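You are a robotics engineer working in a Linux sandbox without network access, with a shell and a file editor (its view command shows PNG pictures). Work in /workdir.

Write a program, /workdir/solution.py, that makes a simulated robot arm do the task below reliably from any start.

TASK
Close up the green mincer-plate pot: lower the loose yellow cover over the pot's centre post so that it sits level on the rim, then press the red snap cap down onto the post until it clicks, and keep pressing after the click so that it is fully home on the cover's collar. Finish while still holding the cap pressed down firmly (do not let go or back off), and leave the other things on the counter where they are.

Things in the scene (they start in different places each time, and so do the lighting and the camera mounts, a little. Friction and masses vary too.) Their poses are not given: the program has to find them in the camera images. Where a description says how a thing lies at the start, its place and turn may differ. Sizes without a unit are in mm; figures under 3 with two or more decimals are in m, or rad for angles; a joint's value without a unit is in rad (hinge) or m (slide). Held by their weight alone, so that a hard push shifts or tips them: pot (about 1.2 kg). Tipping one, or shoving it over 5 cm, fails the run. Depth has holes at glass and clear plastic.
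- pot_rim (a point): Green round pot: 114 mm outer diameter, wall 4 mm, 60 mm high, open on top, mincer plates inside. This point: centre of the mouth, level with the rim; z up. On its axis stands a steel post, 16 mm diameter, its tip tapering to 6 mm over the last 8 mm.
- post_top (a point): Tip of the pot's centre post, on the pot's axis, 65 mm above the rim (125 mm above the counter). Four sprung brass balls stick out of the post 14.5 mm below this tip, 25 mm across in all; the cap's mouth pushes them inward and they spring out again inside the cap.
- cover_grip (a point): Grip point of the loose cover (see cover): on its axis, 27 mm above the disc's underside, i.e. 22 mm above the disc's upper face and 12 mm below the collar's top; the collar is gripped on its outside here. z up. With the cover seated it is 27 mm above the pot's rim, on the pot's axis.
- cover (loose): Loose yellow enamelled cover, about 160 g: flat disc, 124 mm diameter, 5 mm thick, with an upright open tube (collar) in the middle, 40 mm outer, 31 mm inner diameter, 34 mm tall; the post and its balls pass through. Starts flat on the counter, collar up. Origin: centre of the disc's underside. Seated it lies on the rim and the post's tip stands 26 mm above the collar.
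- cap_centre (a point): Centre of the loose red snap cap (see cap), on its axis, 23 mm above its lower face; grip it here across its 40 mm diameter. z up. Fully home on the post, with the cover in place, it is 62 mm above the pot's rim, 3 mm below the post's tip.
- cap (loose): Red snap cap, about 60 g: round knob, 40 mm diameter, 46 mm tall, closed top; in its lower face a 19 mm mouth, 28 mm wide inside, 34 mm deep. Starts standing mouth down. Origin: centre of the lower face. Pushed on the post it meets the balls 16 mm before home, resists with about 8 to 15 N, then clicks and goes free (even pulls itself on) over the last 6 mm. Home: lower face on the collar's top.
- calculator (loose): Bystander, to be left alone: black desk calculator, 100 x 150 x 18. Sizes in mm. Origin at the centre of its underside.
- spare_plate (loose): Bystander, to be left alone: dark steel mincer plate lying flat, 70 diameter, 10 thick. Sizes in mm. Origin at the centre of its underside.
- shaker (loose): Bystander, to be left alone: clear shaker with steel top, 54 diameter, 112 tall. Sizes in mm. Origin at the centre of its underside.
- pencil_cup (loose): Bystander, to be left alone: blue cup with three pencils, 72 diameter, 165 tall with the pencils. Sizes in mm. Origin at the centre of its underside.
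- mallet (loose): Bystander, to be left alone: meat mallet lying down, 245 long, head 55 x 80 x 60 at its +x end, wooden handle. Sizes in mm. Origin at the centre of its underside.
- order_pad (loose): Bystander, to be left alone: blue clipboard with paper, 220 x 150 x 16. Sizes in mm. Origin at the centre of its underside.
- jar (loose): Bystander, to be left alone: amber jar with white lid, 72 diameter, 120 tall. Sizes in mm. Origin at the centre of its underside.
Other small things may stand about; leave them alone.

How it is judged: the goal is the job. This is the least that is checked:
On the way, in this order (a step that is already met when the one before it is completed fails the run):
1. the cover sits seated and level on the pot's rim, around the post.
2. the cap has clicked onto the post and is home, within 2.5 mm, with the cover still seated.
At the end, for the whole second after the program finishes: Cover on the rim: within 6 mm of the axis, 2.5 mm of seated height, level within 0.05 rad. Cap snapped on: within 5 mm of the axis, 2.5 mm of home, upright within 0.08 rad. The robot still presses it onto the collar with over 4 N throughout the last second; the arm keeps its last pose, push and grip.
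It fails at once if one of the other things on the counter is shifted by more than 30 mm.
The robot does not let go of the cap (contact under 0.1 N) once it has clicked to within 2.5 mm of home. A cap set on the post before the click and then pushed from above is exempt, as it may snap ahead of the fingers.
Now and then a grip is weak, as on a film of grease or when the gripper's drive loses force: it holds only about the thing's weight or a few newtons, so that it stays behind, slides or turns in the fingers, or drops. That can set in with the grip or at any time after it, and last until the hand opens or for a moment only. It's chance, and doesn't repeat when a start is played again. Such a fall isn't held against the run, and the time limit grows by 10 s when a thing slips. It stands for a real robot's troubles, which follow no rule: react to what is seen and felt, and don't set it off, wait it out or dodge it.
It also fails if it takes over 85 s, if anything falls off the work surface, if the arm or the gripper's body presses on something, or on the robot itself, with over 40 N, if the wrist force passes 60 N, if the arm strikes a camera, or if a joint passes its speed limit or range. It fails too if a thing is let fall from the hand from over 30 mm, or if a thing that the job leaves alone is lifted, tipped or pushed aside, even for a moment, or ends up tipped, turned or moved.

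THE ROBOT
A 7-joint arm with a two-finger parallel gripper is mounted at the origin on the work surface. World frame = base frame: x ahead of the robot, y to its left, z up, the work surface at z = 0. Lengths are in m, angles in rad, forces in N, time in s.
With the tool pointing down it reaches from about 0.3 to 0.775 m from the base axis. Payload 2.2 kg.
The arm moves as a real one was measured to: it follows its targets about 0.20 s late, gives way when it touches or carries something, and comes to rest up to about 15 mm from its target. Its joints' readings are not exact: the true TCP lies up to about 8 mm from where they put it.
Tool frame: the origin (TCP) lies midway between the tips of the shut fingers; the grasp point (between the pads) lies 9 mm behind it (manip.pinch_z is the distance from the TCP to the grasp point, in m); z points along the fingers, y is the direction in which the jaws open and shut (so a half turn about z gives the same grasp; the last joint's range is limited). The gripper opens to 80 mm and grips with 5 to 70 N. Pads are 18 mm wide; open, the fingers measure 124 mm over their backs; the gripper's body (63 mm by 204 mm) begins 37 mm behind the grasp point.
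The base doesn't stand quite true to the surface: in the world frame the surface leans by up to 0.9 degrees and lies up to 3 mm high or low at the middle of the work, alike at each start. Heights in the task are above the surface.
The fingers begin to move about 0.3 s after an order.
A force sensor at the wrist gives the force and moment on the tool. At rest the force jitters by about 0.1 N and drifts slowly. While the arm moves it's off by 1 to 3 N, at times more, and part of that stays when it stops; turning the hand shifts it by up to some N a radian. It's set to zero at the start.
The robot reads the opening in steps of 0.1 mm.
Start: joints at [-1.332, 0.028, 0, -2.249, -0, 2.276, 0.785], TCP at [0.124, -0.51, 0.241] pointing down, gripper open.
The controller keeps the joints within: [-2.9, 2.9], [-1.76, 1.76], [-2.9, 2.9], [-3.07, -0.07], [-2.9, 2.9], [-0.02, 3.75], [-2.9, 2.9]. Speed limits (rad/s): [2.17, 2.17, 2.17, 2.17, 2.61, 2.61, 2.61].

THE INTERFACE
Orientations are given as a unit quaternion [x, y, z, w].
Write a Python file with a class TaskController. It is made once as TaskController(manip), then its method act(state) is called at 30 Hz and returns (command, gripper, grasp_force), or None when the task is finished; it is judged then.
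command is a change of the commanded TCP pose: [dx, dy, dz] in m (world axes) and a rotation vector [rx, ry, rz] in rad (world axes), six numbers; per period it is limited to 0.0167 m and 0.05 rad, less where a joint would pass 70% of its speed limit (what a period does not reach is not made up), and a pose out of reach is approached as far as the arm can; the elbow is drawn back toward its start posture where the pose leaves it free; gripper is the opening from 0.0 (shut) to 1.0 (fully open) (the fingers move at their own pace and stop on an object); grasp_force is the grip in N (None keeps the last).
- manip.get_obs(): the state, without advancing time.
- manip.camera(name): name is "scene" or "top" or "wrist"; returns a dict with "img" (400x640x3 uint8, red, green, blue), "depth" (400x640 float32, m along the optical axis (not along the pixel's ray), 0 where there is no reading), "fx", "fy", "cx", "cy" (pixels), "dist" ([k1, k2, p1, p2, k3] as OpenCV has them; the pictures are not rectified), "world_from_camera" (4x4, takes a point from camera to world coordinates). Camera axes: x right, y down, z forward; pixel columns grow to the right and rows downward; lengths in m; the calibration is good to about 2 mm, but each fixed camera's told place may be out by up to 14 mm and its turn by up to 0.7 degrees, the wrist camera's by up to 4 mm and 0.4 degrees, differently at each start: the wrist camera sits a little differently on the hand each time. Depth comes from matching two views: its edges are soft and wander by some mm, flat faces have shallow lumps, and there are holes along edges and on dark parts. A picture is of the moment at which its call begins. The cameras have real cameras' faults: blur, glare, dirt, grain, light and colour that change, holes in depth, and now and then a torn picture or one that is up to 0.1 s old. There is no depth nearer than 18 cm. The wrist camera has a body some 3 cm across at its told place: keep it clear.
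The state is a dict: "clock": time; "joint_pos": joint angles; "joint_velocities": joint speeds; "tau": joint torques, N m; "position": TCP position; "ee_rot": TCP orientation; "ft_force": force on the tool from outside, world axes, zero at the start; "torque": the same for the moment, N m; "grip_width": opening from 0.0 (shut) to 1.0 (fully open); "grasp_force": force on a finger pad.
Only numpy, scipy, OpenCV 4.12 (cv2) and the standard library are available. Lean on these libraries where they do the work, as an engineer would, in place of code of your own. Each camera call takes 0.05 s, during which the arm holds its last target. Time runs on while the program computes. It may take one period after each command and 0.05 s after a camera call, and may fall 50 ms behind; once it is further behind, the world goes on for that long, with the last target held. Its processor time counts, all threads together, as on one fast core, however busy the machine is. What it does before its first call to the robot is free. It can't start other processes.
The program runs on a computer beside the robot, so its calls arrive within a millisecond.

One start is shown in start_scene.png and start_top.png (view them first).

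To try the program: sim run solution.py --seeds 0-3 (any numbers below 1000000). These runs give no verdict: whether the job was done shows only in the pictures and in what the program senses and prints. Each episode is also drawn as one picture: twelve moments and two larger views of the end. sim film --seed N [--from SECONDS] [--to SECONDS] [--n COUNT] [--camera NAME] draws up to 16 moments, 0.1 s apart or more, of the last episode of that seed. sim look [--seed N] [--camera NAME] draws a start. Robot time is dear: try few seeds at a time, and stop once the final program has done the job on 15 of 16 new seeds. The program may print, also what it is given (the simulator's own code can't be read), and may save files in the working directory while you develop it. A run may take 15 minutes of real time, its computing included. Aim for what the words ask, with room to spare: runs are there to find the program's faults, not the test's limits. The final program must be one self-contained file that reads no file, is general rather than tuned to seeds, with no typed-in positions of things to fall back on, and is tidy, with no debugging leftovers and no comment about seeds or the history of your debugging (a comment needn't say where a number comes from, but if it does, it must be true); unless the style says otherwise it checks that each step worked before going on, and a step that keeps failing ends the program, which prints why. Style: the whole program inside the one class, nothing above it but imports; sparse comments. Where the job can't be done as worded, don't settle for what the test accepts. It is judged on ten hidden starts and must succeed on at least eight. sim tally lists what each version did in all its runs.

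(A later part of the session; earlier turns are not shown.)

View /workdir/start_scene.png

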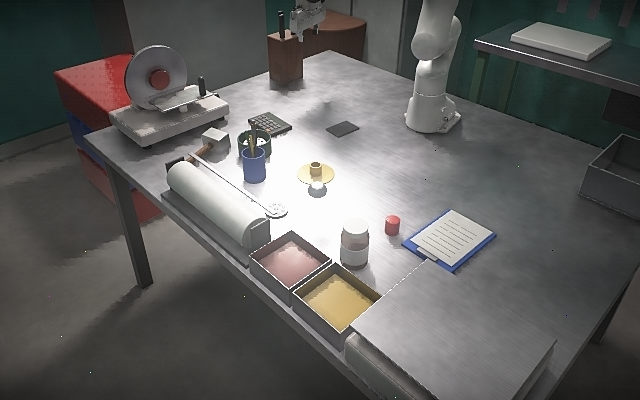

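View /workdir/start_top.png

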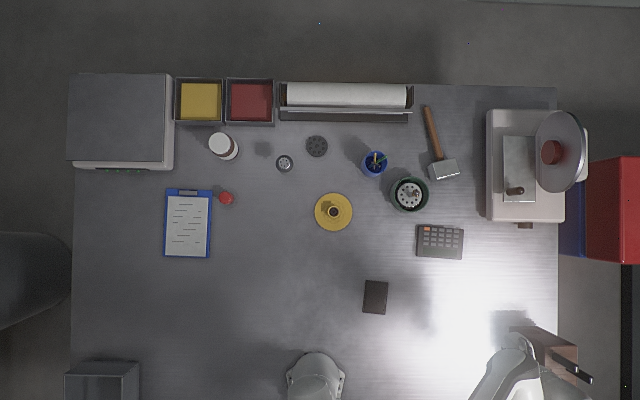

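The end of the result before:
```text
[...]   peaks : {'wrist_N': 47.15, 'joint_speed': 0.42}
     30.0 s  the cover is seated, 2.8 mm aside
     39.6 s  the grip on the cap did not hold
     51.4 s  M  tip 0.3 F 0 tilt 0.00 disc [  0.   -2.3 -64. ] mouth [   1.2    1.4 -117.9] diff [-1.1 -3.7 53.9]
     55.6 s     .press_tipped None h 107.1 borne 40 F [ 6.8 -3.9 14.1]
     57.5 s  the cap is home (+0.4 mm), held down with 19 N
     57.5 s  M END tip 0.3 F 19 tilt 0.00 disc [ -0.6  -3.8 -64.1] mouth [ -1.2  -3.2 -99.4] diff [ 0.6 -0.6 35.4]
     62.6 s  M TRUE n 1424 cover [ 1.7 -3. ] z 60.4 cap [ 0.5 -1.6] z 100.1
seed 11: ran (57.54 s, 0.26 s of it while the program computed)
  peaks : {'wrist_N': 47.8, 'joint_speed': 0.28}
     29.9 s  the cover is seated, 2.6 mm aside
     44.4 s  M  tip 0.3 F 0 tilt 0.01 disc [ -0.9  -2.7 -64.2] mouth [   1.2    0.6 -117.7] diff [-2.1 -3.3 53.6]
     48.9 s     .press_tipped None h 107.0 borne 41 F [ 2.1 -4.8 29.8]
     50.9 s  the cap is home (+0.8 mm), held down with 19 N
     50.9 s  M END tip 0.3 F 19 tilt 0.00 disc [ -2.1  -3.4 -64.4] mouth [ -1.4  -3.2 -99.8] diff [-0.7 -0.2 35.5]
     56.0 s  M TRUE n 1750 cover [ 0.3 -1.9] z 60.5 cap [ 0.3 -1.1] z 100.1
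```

```bash
cd /workdir; awk 'length>120' solution.py; grep -n -i 'dbg\|seed' solution.py; cat solution.py
```

```bash
cd /workdir; cat chk.py; sim tally | tail -15
```

```text
from collections import deque
from itertools import chain
from types import SimpleNamespace

import cv2
import numpy as np
from scipy.optimize import least_squares
from scipy.spatial import cKDTree
from scipy.spatial.transform import Rotation


class TaskController:
    """Seats the cover on the pot, snaps the cap onto the post and holds it down.

    The job is a generator that yields one command per period. The top camera gives rough
    places and the obstacles. The wrist camera measures both the post and the part in the
    hand, so that its mounting error cancels when one is put on the other.
    """

    class Failure(Exception):
        pass

    DT = 1 / 30
    LAG = 7  # periods by which the arm trails its target
    UP = np.array([0.0, 0.0, 1.0])

    RIM, CAP_HOME, CAP_ON_BALLS, POST_TIP = 0.060, 0.099, 0.115, 0.125  # heights above the counter
    DISC, CAP_HEIGHT, GRIP_DIAMETER = 0.005, 0.046, 0.040
    # The edge that the wrist camera sees of a part: its radius and its height above the underside.
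    RADIUS = {"cover": 0.0617, "cap": 0.0194}
    LIP = {"cover": DISC, "cap": 0.003}
    # TCP above the part's underside; the cover is held high so that the post clears the palm.
    GRIP_HEIGHT = {"cover": 0.023, "cap": 0.015}
    GRIP_FORCE = {"cover": 45.0, "cap": 65.0}
    OPEN = 0.8
    TRAVEL = 0.215
    PRESS = 18.0
    TIP = 0.30

    # Fingers, body, camera and wrist in the tool frame: x from, x to, half width, rounding, set-back.
    HAND = ((-0.012, 0.012, 0.055, 0.0, 0.0), (-0.032, 0.032, 0.102, 0.0, 0.046),
            (0.0, 0.097, 0.022, 0.0, 0.073), (0.0, 0.0, 0.0, 0.048, 0.105))
    CELL, CORNER, GRID = 0.0025, np.array([0.15, -0.60]), (280, 480)

    def __init__(self, manip):
        self.manip = manip
        self.opening, self.grip_force = self.OPEN, 40.0
        self.forces = deque(maxlen=4)
        self.pixel_rays = {}
        self.depth_scale = {"top": 1.0, "wrist": 1.0}
        self.up = self.UP
        self.rising = 0.0
        self.vertical_speed = 0.15
        self.in_hand = np.zeros(3)  # centre of the held part's underside, tool frame
        self.gripped = None  # the same, as first seen after the fingers closed
        self.pot = None
        self.steps = self.job()

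    def act(self, state):
        self.state = state
        self.pos = np.array(state["position"])
        self.rot = Rotation.from_quat(state["ee_rot"])
        self.forces.append(np.array(state["ft_force"]))
        try:
            return next(self.steps, None)
        except self.Failure as reason:
            print(f"Giving up: {reason}")
            return None

    def say(self, text):
        print(f"{self.state['clock']:5.1f} s  {text}")

    # ---- the job ----

    def job(self):
        self.ref_pos, self.ref_rot = self.pos, self.rot
        self.trail = deque([(self.pos, self.rot)] * self.LAG, self.LAG)
        self.survey()
        yield from self.calibrate()
        yield from self.fit_cover()
        yield from self.fit_cap()

    def calibrate(self):
        """Looks at the cover from two heights for the depth scale and the counter's true normal.

        The joints misreport the hand's tilt, so the direction in which to move the hand (self.up)
        differs from the normal that the wrist camera sees and to which the hand is turned.
        """
        for _ in range(3):
            spot, rot = self.spots["cover"], self.best_turn("cover").rot
            on_axis, radii = [], []
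            for height in (0.29, 0.15):
                yield from self.move(np.r_[spot, height], rot)
                cover = self.find_cover((yield from self.look()), spot)
                if cover is None:
                    break
                spot = cover.base[:2]
                on_axis.append(cover.base + cover.normal * ((self.pos - cover.base) @ cover.normal))
                radii.append(cover.radius)
            else:
                self.up = (on_axis[0] - on_axis[1]) / np.linalg.norm(on_axis[0] - on_axis[1])
                self.depth_scale["wrist"] = float(self.RADIUS["cover"] / np.mean(radii))
                self.spots["cover"] = spot
                if self.up[2] > np.cos(0.035):
                    return
            yield from self.survey_again()
        raise self.Failure("the cover could not be found and measured")

    def fit_cover(self):
        cover = yield from self.inspect_pot()
        for attempt in range(5):
            if cover is None:
                yield from self.fetch("cover")
                held = yield from self.carry("cover")
            else:
                held = yield from self.pick("cover", cover.base, self.pot.rot, 0.006)
            if held:
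                yield from self.lower_cover()
            cover = yield from self.inspect_pot()
            if cover is not None and cover.seated and (cover.aside > 0.0018 or attempt > 0):
                self.say(f"the cover is seated, {1000 * cover.aside:.1f} mm aside")
                return
            self.say("the cover does not sit right")
        raise self.Failure("the cover could not be seated")

    def lower_cover(self):
        around_balls = self.RIM + 0.025
        yield from self.move(self.on_post(min(self.part_height(), self.POST_TIP + 0.008)), self.pot.rot, 0.08)
        yield from self.settle(0.0015)
        self.zero_force()
        if not (yield from self.push(self.on_post(around_balls + 0.011), 0.045, 6.0)):
            yield from self.move(self.on_post(around_balls), self.pot.rot, 0.05)
            yield from self.edge_cover()
            yield from self.push(self.on_post(self.RIM - 0.004), 0.018, 4.0)
        yield from self.relax()
        if self.holding() and self.part_height() > self.RIM + 0.015:
            self.say("the cover caught on the post")
            yield from self.put_back()
        else:
            yield from self.release()

    def edge_cover(self):
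        """Shifts the collar until it touches the balls.

        There it catches the tipped cap's low edge on its top, not in its bore, and is drawn
        back to the middle as the cap is straightened.
        """
        yield from self.wait(0.2)
        self.zero_force()
        for _ in range(50):
            if (self.tare - np.mean(self.forces, axis=0)) @ self.pot.aside > 1.2:
                break
            yield self.step(self.ref_pos + self.pot.aside * 0.004 * self.DT)
        self.accept_position()
        yield from self.move(self.ref_pos - self.pot.aside * 0.0012, self.pot.rot)

    def fit_cap(self):
        for _ in range(4):
            yield from self.fetch("cap")
            if (yield from self.carry("cap")):
                if (yield from self.thread_cap()):
                    yield from self.snap_cap()
                    return
                self.say("the cap did not go onto the post")
                yield from self.put_back()
                yield from self.inspect_pot()
        raise self.Failure("the cap could not be put on the post")

    def thread_cap(self):
        yield from self.move(self.on_post(self.POST_TIP + 0.004), self.pot.rot, 0.05)
        yield from self.settle(0.001)
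        self.zero_force()
        if (yield from self.push(self.on_post(self.POST_TIP - 0.007), 0.014, 9.0)):
            yield from self.relax()
            return False
        return self.holding()

    def snap_cap(self):
        """Snaps the cap on and leaves the arm pressing it onto the collar."""
        for limit in (50.0, 52.0, 54.0, 54.0):
            yield from self.press_tipped(limit)
            self.see_held("cap")
            yield from self.press_upright(3.0 if self.slipping() else self.PRESS)
            if self.clicked() and self.load() < self.PRESS / 2:
                yield from self.press_upright(self.PRESS)
            if self.clicked():
                gap = self.part_height() - self.CAP_HOME
                if gap > 0.0025 or self.askew() > 0.05 or self.load() < self.PRESS / 2:
                    raise self.Failure("the cap has clicked, but does not seem to be pressed home")
                self.say(f"the cap is home ({1000 * gap:+.1f} mm), held down with {self.load():.0f} N")
                return
            self.say("the cap did not click")
            if self.slipping():
                yield from self.regrip_cap()
        raise self.Failure("the cap does not click")

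    def press_tipped(self, limit):
        """Presses until something gives.

        Pushed straight, the cap needs nearly all the force the wrist may bear. Tipped, its mouth
        takes the balls in turn and it has less far to jump onto the collar.
        """
        tipped = self.pot.rot * Rotation.from_euler("x", self.pot.tip)
        heights = deque(maxlen=4)
        for _ in range(240):
            heights.append(self.part_height())
            gave = self.borne > 8 and heights[0] - heights[-1] > 0.0018
            if gave or self.clicked() or self.slipping() or self.load() > limit:
                break
            yield self.advance(0.018, tipped)

    def press_upright(self, force):
        heights = deque(maxlen=10)
        for _ in range(150):
            lack = force - self.load()
            heights.append(self.part_height())
            if abs(lack) > 2 or self.askew() > 0.015:
                heights.clear()
            elif len(heights) == heights.maxlen and np.ptp(heights) < 0.0004:
                break
            yield self.advance(np.clip(0.003 * lack, -0.04, 0.025), self.pot.rot)
        self.see_held("cap")

    def regrip_cap(self):
        self.say("the grip on the cap is weak, gripping it anew")
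        yield from self.relax()
        base = self.pos + self.rot.apply(self.in_hand) + self.up * (self.CAP_ON_BALLS - self.part_height())
        yield from self.release()
        self.in_hand = np.r_[self.in_hand[:2], self.GRIP_HEIGHT["cap"]]
        yield from self.move(base - self.pot.rot.apply(self.in_hand), self.pot.rot, 0.05)
        yield from self.settle(0.0015)
        if not (yield from self.grip("cap", base)):
            raise self.Failure("the cap could not be gripped again on the post")

    def askew(self):
        return (self.rot * self.pot.rot.inv()).magnitude()

    def clicked(self):
        return self.part_height() < self.CAP_HOME + 0.005

    def slipping(self):
        return self.gripped[2] - self.in_hand[2] > 0.005 or self.state["grasp_force"] < self.grip_force / 2

    def inspect_pot(self):
        """Measures the post. Returns the cover if it lies around the post, else None."""
        for _ in range(3):
            spot = self.spots["pot"]
            plan = self.pot or self.best_turn("pot")
            yield from self.travel(np.r_[spot, self.TRAVEL + 0.005] + plan.rot.apply([0.012, 0, 0]), plan.rot)
            view = yield from self.look()
            base = self.find_post(view, spot)
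            if base is not None:
                self.spots["pot"] = base[:2]
                rot = self.aligned(plan.rot, view.normal)
                self.pot = SimpleNamespace(base=self.trued(view, base), rot=rot, tip=plan.tip,
                                           aside=rot.apply([0, -np.sign(plan.tip), 0]))
                return self.cover_on_pot(view, base)
            yield from self.survey_again()
        raise self.Failure("the pot's post could not be found")

    def fetch(self, name):
        """Finds a part on the counter and lifts it a little."""
        for _ in range(5):
            plan = self.best_turn(name)
            yield from self.travel(np.r_[self.spots[name], self.TRAVEL], plan.rot)
            self.vertical_speed = 0.15 if plan.gap > 0.014 else 0.06
            part = yield from self.locate(name)
            if part is not None and not part.upright:
                yield from self.stand_cap(part)
                continue
            for attempt in range(4):
                if part is None or not part.upright:
                    break
                rot = self.aligned(plan.rot, part.normal)
                if attempt == 0:
                    yield from self.move(part.base + self.up * 0.19, rot)
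                elif (yield from self.pick(name, part.base, rot, 0.022)):
                    return
                yield from self.move(part.base + self.up * 0.138, rot, max(self.vertical_speed, 0.1))
                part = yield from self.locate(name)
            yield from self.survey_again()
        raise self.Failure(f"the {name} could not be picked up")

    def stand_cap(self, cap):
        """Gives a fallen cap most of a quarter turn, mouth downward, and sets it on a free spot."""
        bearing = np.arctan2(cap.base[1], cap.base[0])
        yaw = bearing + (cap.heading - bearing + np.pi / 2) % np.pi - np.pi / 2
        rot, centre = self.down(yaw), cap.base + self.up * self.RADIUS["cap"]
        ahead = rot.apply([1.0, 0, 0])
        yield from self.move(cap.base + self.up * 0.19 + ahead * 0.1, rot)
        view = yield from self.look()
        sense = -1 if self.mouth_faces(view, cap, ahead) else 1

        slants = (0.5, 0.35, 0.65)
        grips = [rot * Rotation.from_euler("y", -sense * slant) for slant in slants]
        gaps = self.room(self.mapped["cap"], 0.04, [(centre[2] - 0.007, grip) for grip in grips])
        if max(gaps) < 0.002:
            raise self.Failure("the cap has fallen over where the hand cannot get at it")
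        slant, grip = slants[np.argmax(gaps)], grips[np.argmax(gaps)]
        target, back = centre + grip.apply([0, 0, 0.007]), grip.apply([0, 0, -0.19])
        yield from self.move(target + back, grip)
        if (yield from self.reach_in(target, grip)):
            yield from self.close("cap", centre)
        yield from self.move(np.r_[(target + back)[:2], self.TRAVEL], grip, 0.25)
        if not self.holding():
            yield from self.release()
            yield from self.survey_again()
            return

        places = np.mgrid[0.42:0.56:0.02, -0.26:0.27:0.02].reshape(2, -1).T
        self.obstacles = self.obstacles[np.linalg.norm(self.obstacles[:, :2] - self.mapped["cap"], axis=1) > 0.04]
        space = cKDTree(self.obstacles[:, :2]).query(places)[0].clip(max=0.17)
        place = places[np.argmax(space - 0.05 * np.linalg.norm(places - centre[:2], axis=1))]
        rots = [self.down(np.arctan2(place[1], place[0]) + turn) * Rotation.from_euler("y", sense * (1.25 - slant))
                for turn in np.arange(-1.4, 2.9, 0.2)]
        gaps = self.room(place, 0.0, [(0.015, rot) for rot in rots])
        rot = rots[np.argmax([gap - 0.003 * (rot * grip.inv()).magnitude() for gap, rot in zip(gaps, rots)])]
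        target = np.r_[place, 0.012]
        yield from self.move(target + rot.apply([0, 0, -0.1]) + self.UP * 0.12, rot)
        yield from self.set_down(target, rot)
        self.spots["cap"] = self.mapped["cap"] = place

    def pick(self, name, base, rot, lift):
        """Grips a part and lifts it a little; a grip that proves weak is taken anew."""
        above = -rot.apply(self.UP) * self.GRIP_HEIGHT[name]
        if not (yield from self.reach_in(base + above, rot)):
< truncated lines 327-566 >
...room around a thing; at the pot, also room to tip."""
        spot = self.mapped[name]
        turns = np.arange(-1.5, 3.0, 0.1) if name == "pot" else np.arange(-1.9, 3.41, 0.05)
        rots = [self.down(np.arctan2(spot[1], spot[0]) + turn) for turn in turns]
        height = self.RIM + self.GRIP_HEIGHT["cover"] if name == "pot" else self.GRIP_HEIGHT[name]
        gaps = np.array(self.room(spot, 0.032 if name == "cap" else 0.06, [(height, rot) for rot in rots]))
        tips = np.zeros(len(turns))
        if name == "pot":
            height = self.CAP_HOME + self.GRIP_HEIGHT["cap"]
            left, right = (self.room(spot, 0.06, [(height, rot * Rotation.from_euler("x", tip)) for rot in rots])
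                           for tip in (self.TIP, -self.TIP))
            tips = np.where(np.greater_equal(left, right), self.TIP, -self.TIP)
            gaps = np.minimum(gaps, np.maximum(left, right))
        liked = 0 if name == "pot" else self.yaw(self.ref_rot, self.pos) - np.arctan2(self.pos[1], self.pos[0])
        best = np.argmax(gaps - 0.002 * abs(turns - liked))
        return SimpleNamespace(rot=rots[best], tip=tips[best], gap=gaps[best])

    # ---- vision ----

    def capture(self, name):
        """A picture with a world ray and point per pixel; the median of three drops torn frames."""
        shots = [self.manip.camera(name) for _ in range(3)]
        cam = shots[-1]
        matrix = np.array([[cam["fx"], 0, cam["cx"]], [0, cam["fy"], cam["cy"]], [0, 0, 1]])
        lens = (matrix, np.asarray(cam["dist"], float))
        if name not in self.pixel_rays:
            rows, cols = cam["depth"].shape
            pixels = np.dstack(np.meshgrid(np.arange(cols), np.arange(rows))).astype("f4")
            flat = cv2.undistortPoints(pixels.reshape(-1, 1, 2), *lens)
            self.pixel_rays[name] = np.dstack([flat.reshape(rows, cols, 2), np.ones((rows, cols), "f4")])

        def median(key):
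            a, b, c = (shot[key] for shot in shots)
            return np.maximum(np.minimum(a, b), np.minimum(np.maximum(a, b), c))

        pose = np.asarray(cam["world_from_camera"], "f4")
        rays, depth = cv2.transform(self.pixel_rays[name], pose[:3, :3]), median("depth") * self.depth_scale[name]
        r, g, b = cv2.split(cv2.GaussianBlur(median("img"), (3, 3), 0).astype("f4"))
        level = np.maximum(np.maximum(r, g), b) + 10
        colour = {"cover": (np.minimum(r, 1.2 * g) - b) / level * (g - b > 0.35 * (r - b)),
                  "cap": (r - np.maximum(g, b)) / level * (g - b < 0.3 * (r - b)),
                  "pot": (g - np.maximum(r, b)) / level}
        return SimpleNamespace(lens=lens, pose=pose, eye=pose[:3, 3], rays=rays, depth=depth, valid=depth > 0,
                               colour=colour, points=rays * depth[..., None] + pose[:3, 3])

    @staticmethod
    def fit_plane(points, level, bands):
        """Fits z = ax + by + c to the points within ever narrower bands, starting at z = level."""
        design = np.c_[points[:, :2], np.ones(len(points))]
        plane = np.array([0, 0, level])
        for band in bands:
            near = abs(points[:, 2] - design @ plane) < band
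            if near.sum() > 20:
                plane = np.linalg.lstsq(design[near], points[near, 2], rcond=None)[0]
        normal = np.r_[-plane[:2], 1]
        return normal / np.linalg.norm(normal), plane[2] / np.linalg.norm(normal)

    def add_heights(self, view, points, bands):
        counts, edges = np.histogram(points[:, 2], 14, (-0.035, 0.035))
        view.normal, view.level = self.fit_plane(points, edges[counts.argmax()] + 0.0025, bands)
        view.height = np.where(view.valid, view.points @ view.normal - view.level, -1)

    def survey(self):
        """Finds the three things and the obstacles from above, by colour, height and size."""
        view = self.capture("top")
        cells = np.floor((view.points[..., :2] - self.CORNER) / self.CELL).astype(int)
        keep = view.valid & np.all((cells >= 0) & (cells < self.GRID), axis=2)
        self.add_heights(view, view.points[keep][::7], (0.02, 0.01, 0.005, 0.004))
        index = np.ravel_multi_index(cells[keep].T, self.GRID)

        def share(values, inner, outer):
            n = int(outer / self.CELL) + 1
            radius = np.hypot(*np.mgrid[-n:n + 1, -n:n + 1]) * self.CELL
            ring = ((radius >= inner) & (radius <= outer)).astype("f4")
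            grids = (np.bincount(index, w, np.prod(self.GRID)).reshape(self.GRID) for w in (values, None))
            total, count = (cv2.filter2D(grid.astype("f4"), -1, ring) for grid in grids)
            return total / np.maximum(count, 0.2 * ring.sum())

        h = view.height[keep]
        yellow = np.clip((view.colour["cover"][keep] - 0.05) / 0.15, 0, 1)
        red = np.clip((view.colour["cap"][keep] - 0.05) / 0.2, 0, 1)
        green = np.clip(view.colour["pot"][keep] / 0.08, 0, 1)
        scores = {
            "cover": share(yellow * (1 + 0.3 * (h < 0.02)), 0.025, 0.06) - share(yellow, 0.066, 0.08),
            "cap": (0.7 * share(red, 0, 0.018) - share(red, 0.028, 0.04)
                    + 0.7 * share(abs(h - 0.044) < 0.014, 0, 0.016) * share(h < 0.022, 0.028, 0.04)),
            "pot": (share((h > 0.02) & (h < 0.075), 0.02, 0.056) * share(h < 0.025, 0.066, 0.076)
                    + 0.5 * share(h > 0.08, 0, 0.01) * share(h < 0.075, 0.025, 0.05)
                    + 0.5 * share(green, 0.048, 0.06))}
        self.mapped = {name: self.CORNER + self.CELL * (np.array(np.unravel_index(score.argmax(), self.GRID)) + 0.5)
                       for name, score in scores.items()}
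        self.spots = dict(self.mapped)

        # Soft depth edges are snapped to their near or far side, or they would swell the obstacles.
        box = np.ones((3, 3), "u1")
        near, far = cv2.erode(np.where(view.valid, view.depth, 9), box), cv2.dilate(view.depth, box)
        depth = np.where(view.depth - near < far - view.depth, near, far)
        points = view.eye + view.rays[keep] * depth[keep, None]
        points[:, 2] = points @ view.normal - view.level
        self.obstacles = points[points[:, 2] > 0.014]

    def survey_again(self):
        side = np.copysign(1.0, self.pos[1])
        yield from self.travel(np.array([0.27, 0.33 * side, 0.28]), self.down(0.9 * side))
        yield from self.wait(0.3)
        self.survey()

    def look(self):
        yield from self.wait(0.35)
        for _ in range(20):
            before = self.pos
            yield from self.wait(0.067, servo=False)
            if np.linalg.norm(self.pos - before) < 0.0002:
                break
        view = self.capture("wrist")
        self.add_heights(view, view.points[::5, ::5][view.valid[::5, ::5]], (0.008, 0.004, 0.002, 0.002))
        return view

    def trued(self, view, point):
        """A point seen from the wrist, corrected for the hand's misreported tilt."""
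        return self.pos + Rotation.align_vectors([self.up], [view.normal])[0].apply(point - self.pos)

    @staticmethod
    def blob(mask):
        count, labels, stats, _ = cv2.connectedComponentsWithStats(mask.astype("u1"))
        return labels == 1 + stats[1:, cv2.CC_STAT_AREA].argmax() if count > 1 else mask

    def outline(self, view, name, region):
        """Rays along the edge of the part's patch of colour, and the patch."""
        colour = view.colour[name]
        core = self.blob((colour > 0.12) & region)
        if core.sum() < 500:
            return None, None
        patch = self.blob((colour > np.clip(0.4 * np.median(colour[core]), 0.07, 0.2)) & region)
        contours = cv2.findContours(patch.astype("u1"), cv2.RETR_EXTERNAL, cv2.CHAIN_APPROX_NONE)[0]
        u, v = max(contours, key=len)[:, 0].T
        inside = (u > 1) & (v > 1) & (u < patch.shape[1] - 2) & (v < patch.shape[0] - 2)
        return (view.rays[v[inside], u[inside]], patch) if inside.sum() > 60 else (None, None)

    @staticmethod
    def fit_circle(xy, centre, radius):
        """Returns centre, radius and the share of the points that lie on the circle."""
        def misfit(c):
            return np.hypot(*(xy - c[:2]).T) - c[2]

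        fit = least_squares(misfit, np.r_[centre, radius], loss="cauchy", f_scale=0.0007, max_nfev=40)
        return fit.x[:2], fit.x[2], np.mean(abs(fit.fun) < 0.0012)

    def find_post(self, view, spot):
        """The point where the post's axis meets the counter."""
        near = np.linalg.norm(view.points[..., :2] - spot, axis=2) < 0.045
        head = self.blob(near & (abs(view.height - self.POST_TIP + 0.005) < 0.015))
        if head.sum() < 300:
            return None
        top = np.percentile(view.height[head], 98)
        tip = view.points[head & (view.height > top - 0.007)].mean(axis=0, dtype=float)
        if abs(top - self.POST_TIP) > 0.006:
            return None
        return tip - view.normal * (tip @ view.normal - view.level)

    def locate(self, name):
        view = yield from self.look()
        part = (self.find_cover if name == "cover" else self.find_cap)(view, self.spots[name])
        if part is not None:
            part.base = self.trued(view, part.base)
            self.spots[name] = part.base[:2]
        return part

    def find_cover(self, view, spot):
        near = np.linalg.norm(view.points[..., :2] - spot, axis=2) < 0.1
        rays, patch = self.outline(view, "cover", near | ~view.valid)
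        if rays is None or (patch & view.valid).sum() < 3000:
            return None
        points = view.points[patch & view.valid][::10]
        normal, level = self.fit_plane(points, np.median(points[:, 2]), (0.06, 0.012, 0.006, 0.003, 0.002))
        if abs(np.median(view.height[patch]) - self.DISC) < 0.002 and normal @ view.normal > np.cos(0.03):
            normal, level = view.normal, view.level + self.DISC
        flat = Rotation.align_vectors([self.UP], [normal])[0]
        edge = flat.apply(view.eye + rays * ((level - view.eye @ normal) / (rays @ normal))[:, None])
        centre, radius, good = self.fit_circle(edge[:, :2], flat.apply(points.mean(axis=0))[:2], self.RADIUS["cover"])
        if good < 0.4 or abs(radius - self.RADIUS["cover"]) > 0.004:
            return None
        return SimpleNamespace(base=flat.inv().apply(np.r_[centre, level - self.DISC]), normal=normal,
                               radius=radius, upright=True)

    def cover_on_pot(self, view, pot_base):
        cover = self.find_cover(view, pot_base[:2])
        if cover is None:
            return None
        height = (cover.base - pot_base) @ view.normal
        shift = cover.base - pot_base - height * view.normal
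        offset, cover.aside = np.linalg.norm(shift), shift @ self.pot.aside
        level = cover.normal @ view.normal > np.cos(0.035)
        cover.seated = level and offset < 0.0047 and abs(height - self.RIM) < 0.0025
        cover.base = self.trued(view, cover.base)
        return cover if offset < 0.015 else None

    def find_cap(self, view, spot):
        """The cap's topmost slice is a disc if it stands, a ring if upturned, oblong if it lies."""
        near = np.linalg.norm(view.points[..., :2] - spot, axis=2) < 0.07
        patch = self.blob(near & (view.colour["cap"] > 0.08) & (view.height > 0.01))
        if patch.sum() < 1000:
            return None
        near = np.linalg.norm(view.points[..., :2] - view.points[patch][:, :2].mean(axis=0), axis=2) < 0.04
        top = np.percentile(view.height[patch], 90)
        face = view.points[self.blob(near & (abs(view.height - top) < 0.004))]
        face = (face - np.outer(face @ view.normal - view.level, view.normal))[:, :2]
        hull = cv2.convexHull((face * 1000).astype("f4"))
        _, sides, angle = cv2.minAreaRect(hull)
        standing = min(sides) > 34
        if not (34 < max(sides) < (44 if standing else 52) and min(sides) > 15):
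            return None
        moments = cv2.moments(hull)
        xy = np.array([moments["m10"], moments["m01"]]) / moments["m00"] / 1000
        closed = np.mean(np.linalg.norm(face - xy, axis=1) < 0.007) > 0.05
        support = top - (self.CAP_HEIGHT if standing else self.GRIP_DIAMETER)
        base = np.r_[xy, (view.level - xy @ view.normal[:2]) / view.normal[2]]
        return SimpleNamespace(base=base + view.normal * support * (support > 0.003), normal=view.normal,
                               upright=standing and closed, heading=np.radians(angle + 90 * (sides[1] > sides[0])))

    def mouth_faces(self, view, cap, direction):
        """Whether the end of the lying cap that points this way has a hole in its middle."""
        axes = np.array([direction, np.cross(self.UP, direction), view.normal])
        along, across, height = axes @ (view.points[view.valid] - cap.base).T
        band = (abs(height - self.RADIUS["cap"]) < 0.006) & (abs(across) < 0.025) & (abs(along) < 0.04)
        if band.sum() < 50:
            raise self.Failure("the fallen cap could not be made out")
        face = band & (along > np.percentile(along[band], 85) - 0.0025)
        middle = np.mean(np.percentile(across[face], [3, 97]))
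        return np.mean(abs(across[face] - middle) < 0.005) < 0.15

    def see_held(self, name):
        """Updates where the part is in the hand. Returns how far it has slid, inf if it is lost.

        Candidate places are scored by the colour contrast across the part's near edge.
        """
        if not self.holding():
            return np.inf
        view = self.capture("wrist")
        colour = cv2.GaussianBlur(cv2.undistort(view.colour[name], *view.lens), (0, 0), 2)
        if self.gripped is None:
            self.mount = (self.rot.inv().apply(view.eye - self.pos), self.rot.as_matrix().T @ view.pose[:3, :3])
            self.edge_radius = self.RADIUS[name]
            trials = np.mgrid[-6:6.1:0.3, -7.5:7.6:0.3, 0:1, -12:13:6]
        else:
            trials = np.mgrid[-8:8.1:0.4, 0:1, -18:24.1:0.5, 0:1]
        trials = trials.reshape(4, -1).T / 1000
        shifts, radii = trials[:, :3], self.edge_radius * (1 + trials[:, 3])
        angles = np.linspace(-1.2, 1.2, 25)
        arc = np.c_[np.cos(angles), np.sin(angles), 0 * angles]
        eye, axes = self.mount
        centres = self.in_hand + shifts - self.UP * self.LIP[name] - eye

        def sample(offset):
            points = centres[:, None] + arc * (radii + offset)[:, None, None]
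            pixels = cv2.transform(points.astype("f4"), view.lens[0] @ axes.T)
            return cv2.remap(colour, pixels[..., :2] / pixels[..., 2:], None, cv2.INTER_LINEAR,
                             borderMode=cv2.BORDER_REPLICATE)

        contrast = (sample(-0.0006) - sample(0.0006)).mean(axis=1)
        best = np.argmax(contrast * (1 - abs(shifts) @ [25, 10, 6]))
        if contrast[best] < 0.06:
            return np.inf
        self.in_hand, self.edge_radius = self.in_hand + shifts[best], radii[best]
        if self.gripped is None:
            self.gripped = self.in_hand
        return np.linalg.norm(self.in_hand - self.gripped)
```

```text
import sys,subprocess,re,cv2,numpy as np
t=open(sys.argv[1]).read();rows=[]
for s,T in re.findall(r'seed (\d+): ran \(([\d.]+)',t):
    f=subprocess.run(f'sim film --seed {s} --from 0 --to {T} --n 2 --camera top',shell=True,capture_output=True,text=True).stdout.split()[-1]
    I=cv2.imread(f);w=I.shape[1]//2;a,b=(cv2.resize(x,(600,450))[100:300,120:490] for x in(I[:,:w],I[:,w:]))
    g=[cv2.cvtColor(x,6) for x in(a,b)];d=cv2.resize(np.dstack([g[0],g[1],g[0]]),(555,300))
    F=cv2.imread(re.search(rf'seed {s} drawn, picture: (\S+)',t)[1])[675:,:600]
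    r=np.hstack([d,cv2.resize(F,(400,300))]);cv2.putText(r,s,(5,290),0,.8,(0,255,255),2);rows.append(r)
if len(rows)%2:rows.append(rows[0]*0)
cv2.imwrite('m.png',np.vstack([np.hstack(rows[i:i+2]) for i in range(0,len(rows),2)]))
versions 1-13: 31 runs
version 14, dev.py: 8 runs, on seeds 6-13; peak wrist force 44 N, highest fall 0 mm, largest shift of a thing to be left alone 0 mm
version 15, dev.py: 2 runs, on seeds 0,3; peak wrist force 5 N, highest fall 1 mm, largest shift of a thing to be left alone 0 mm
version 16, dev.py: 1 runs, on seeds 11; peak wrist force 8 N, highest fall 143 mm, largest shift of a thing to be left alone 0 mm
version 17, dev.py: 1 runs, on seeds 7; peak wrist force 40 N, highest fall 145 mm, largest shift of a thing to be left alone 0 mm
version 18, dev.py: 1 runs, on seeds 5; peak wrist force 40 N, highest fall 0 mm, largest shift of a thing to be left alone 0 mm
version 19, dev.py: 1 runs, on seeds 13; peak wrist force 49 N, highest fall 0 mm, largest shift of a thing to be left alone 0 mm
version 20, dev.py: 2 runs, on seeds 3,11; peak wrist force 40 N, highest fall 154 mm, largest shift of a thing to be left alone 0 mm
version 21, solution.py: 8 runs, on seeds 100-107; peak wrist force 46 N, highest fall 0 mm, largest shift of a thing to be left alone 0 mm
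version 22, dev.py: 1 runs, on seeds 102; peak wrist force 39 N, highest fall 0 mm, largest shift of a thing to be left alone 0 mm
version 23, dev.py: 2 runs, on seeds 105,107; peak wrist force 38 N, highest fall 0 mm, largest shift of a thing to be left alone 0 mm
version 24, dev.py: 4 runs, on seeds 8,11,102,105; peak wrist force 43 N, highest fall 0 mm, largest shift of a thing to be left alone 0 mm
version 25, dev.py: 4 runs, on seeds 8,11,102,105; peak wrist force 48 N, highest fall 0 mm, largest shift of a thing to be left alone 0 mm
The program as it stands hasn't run.
```

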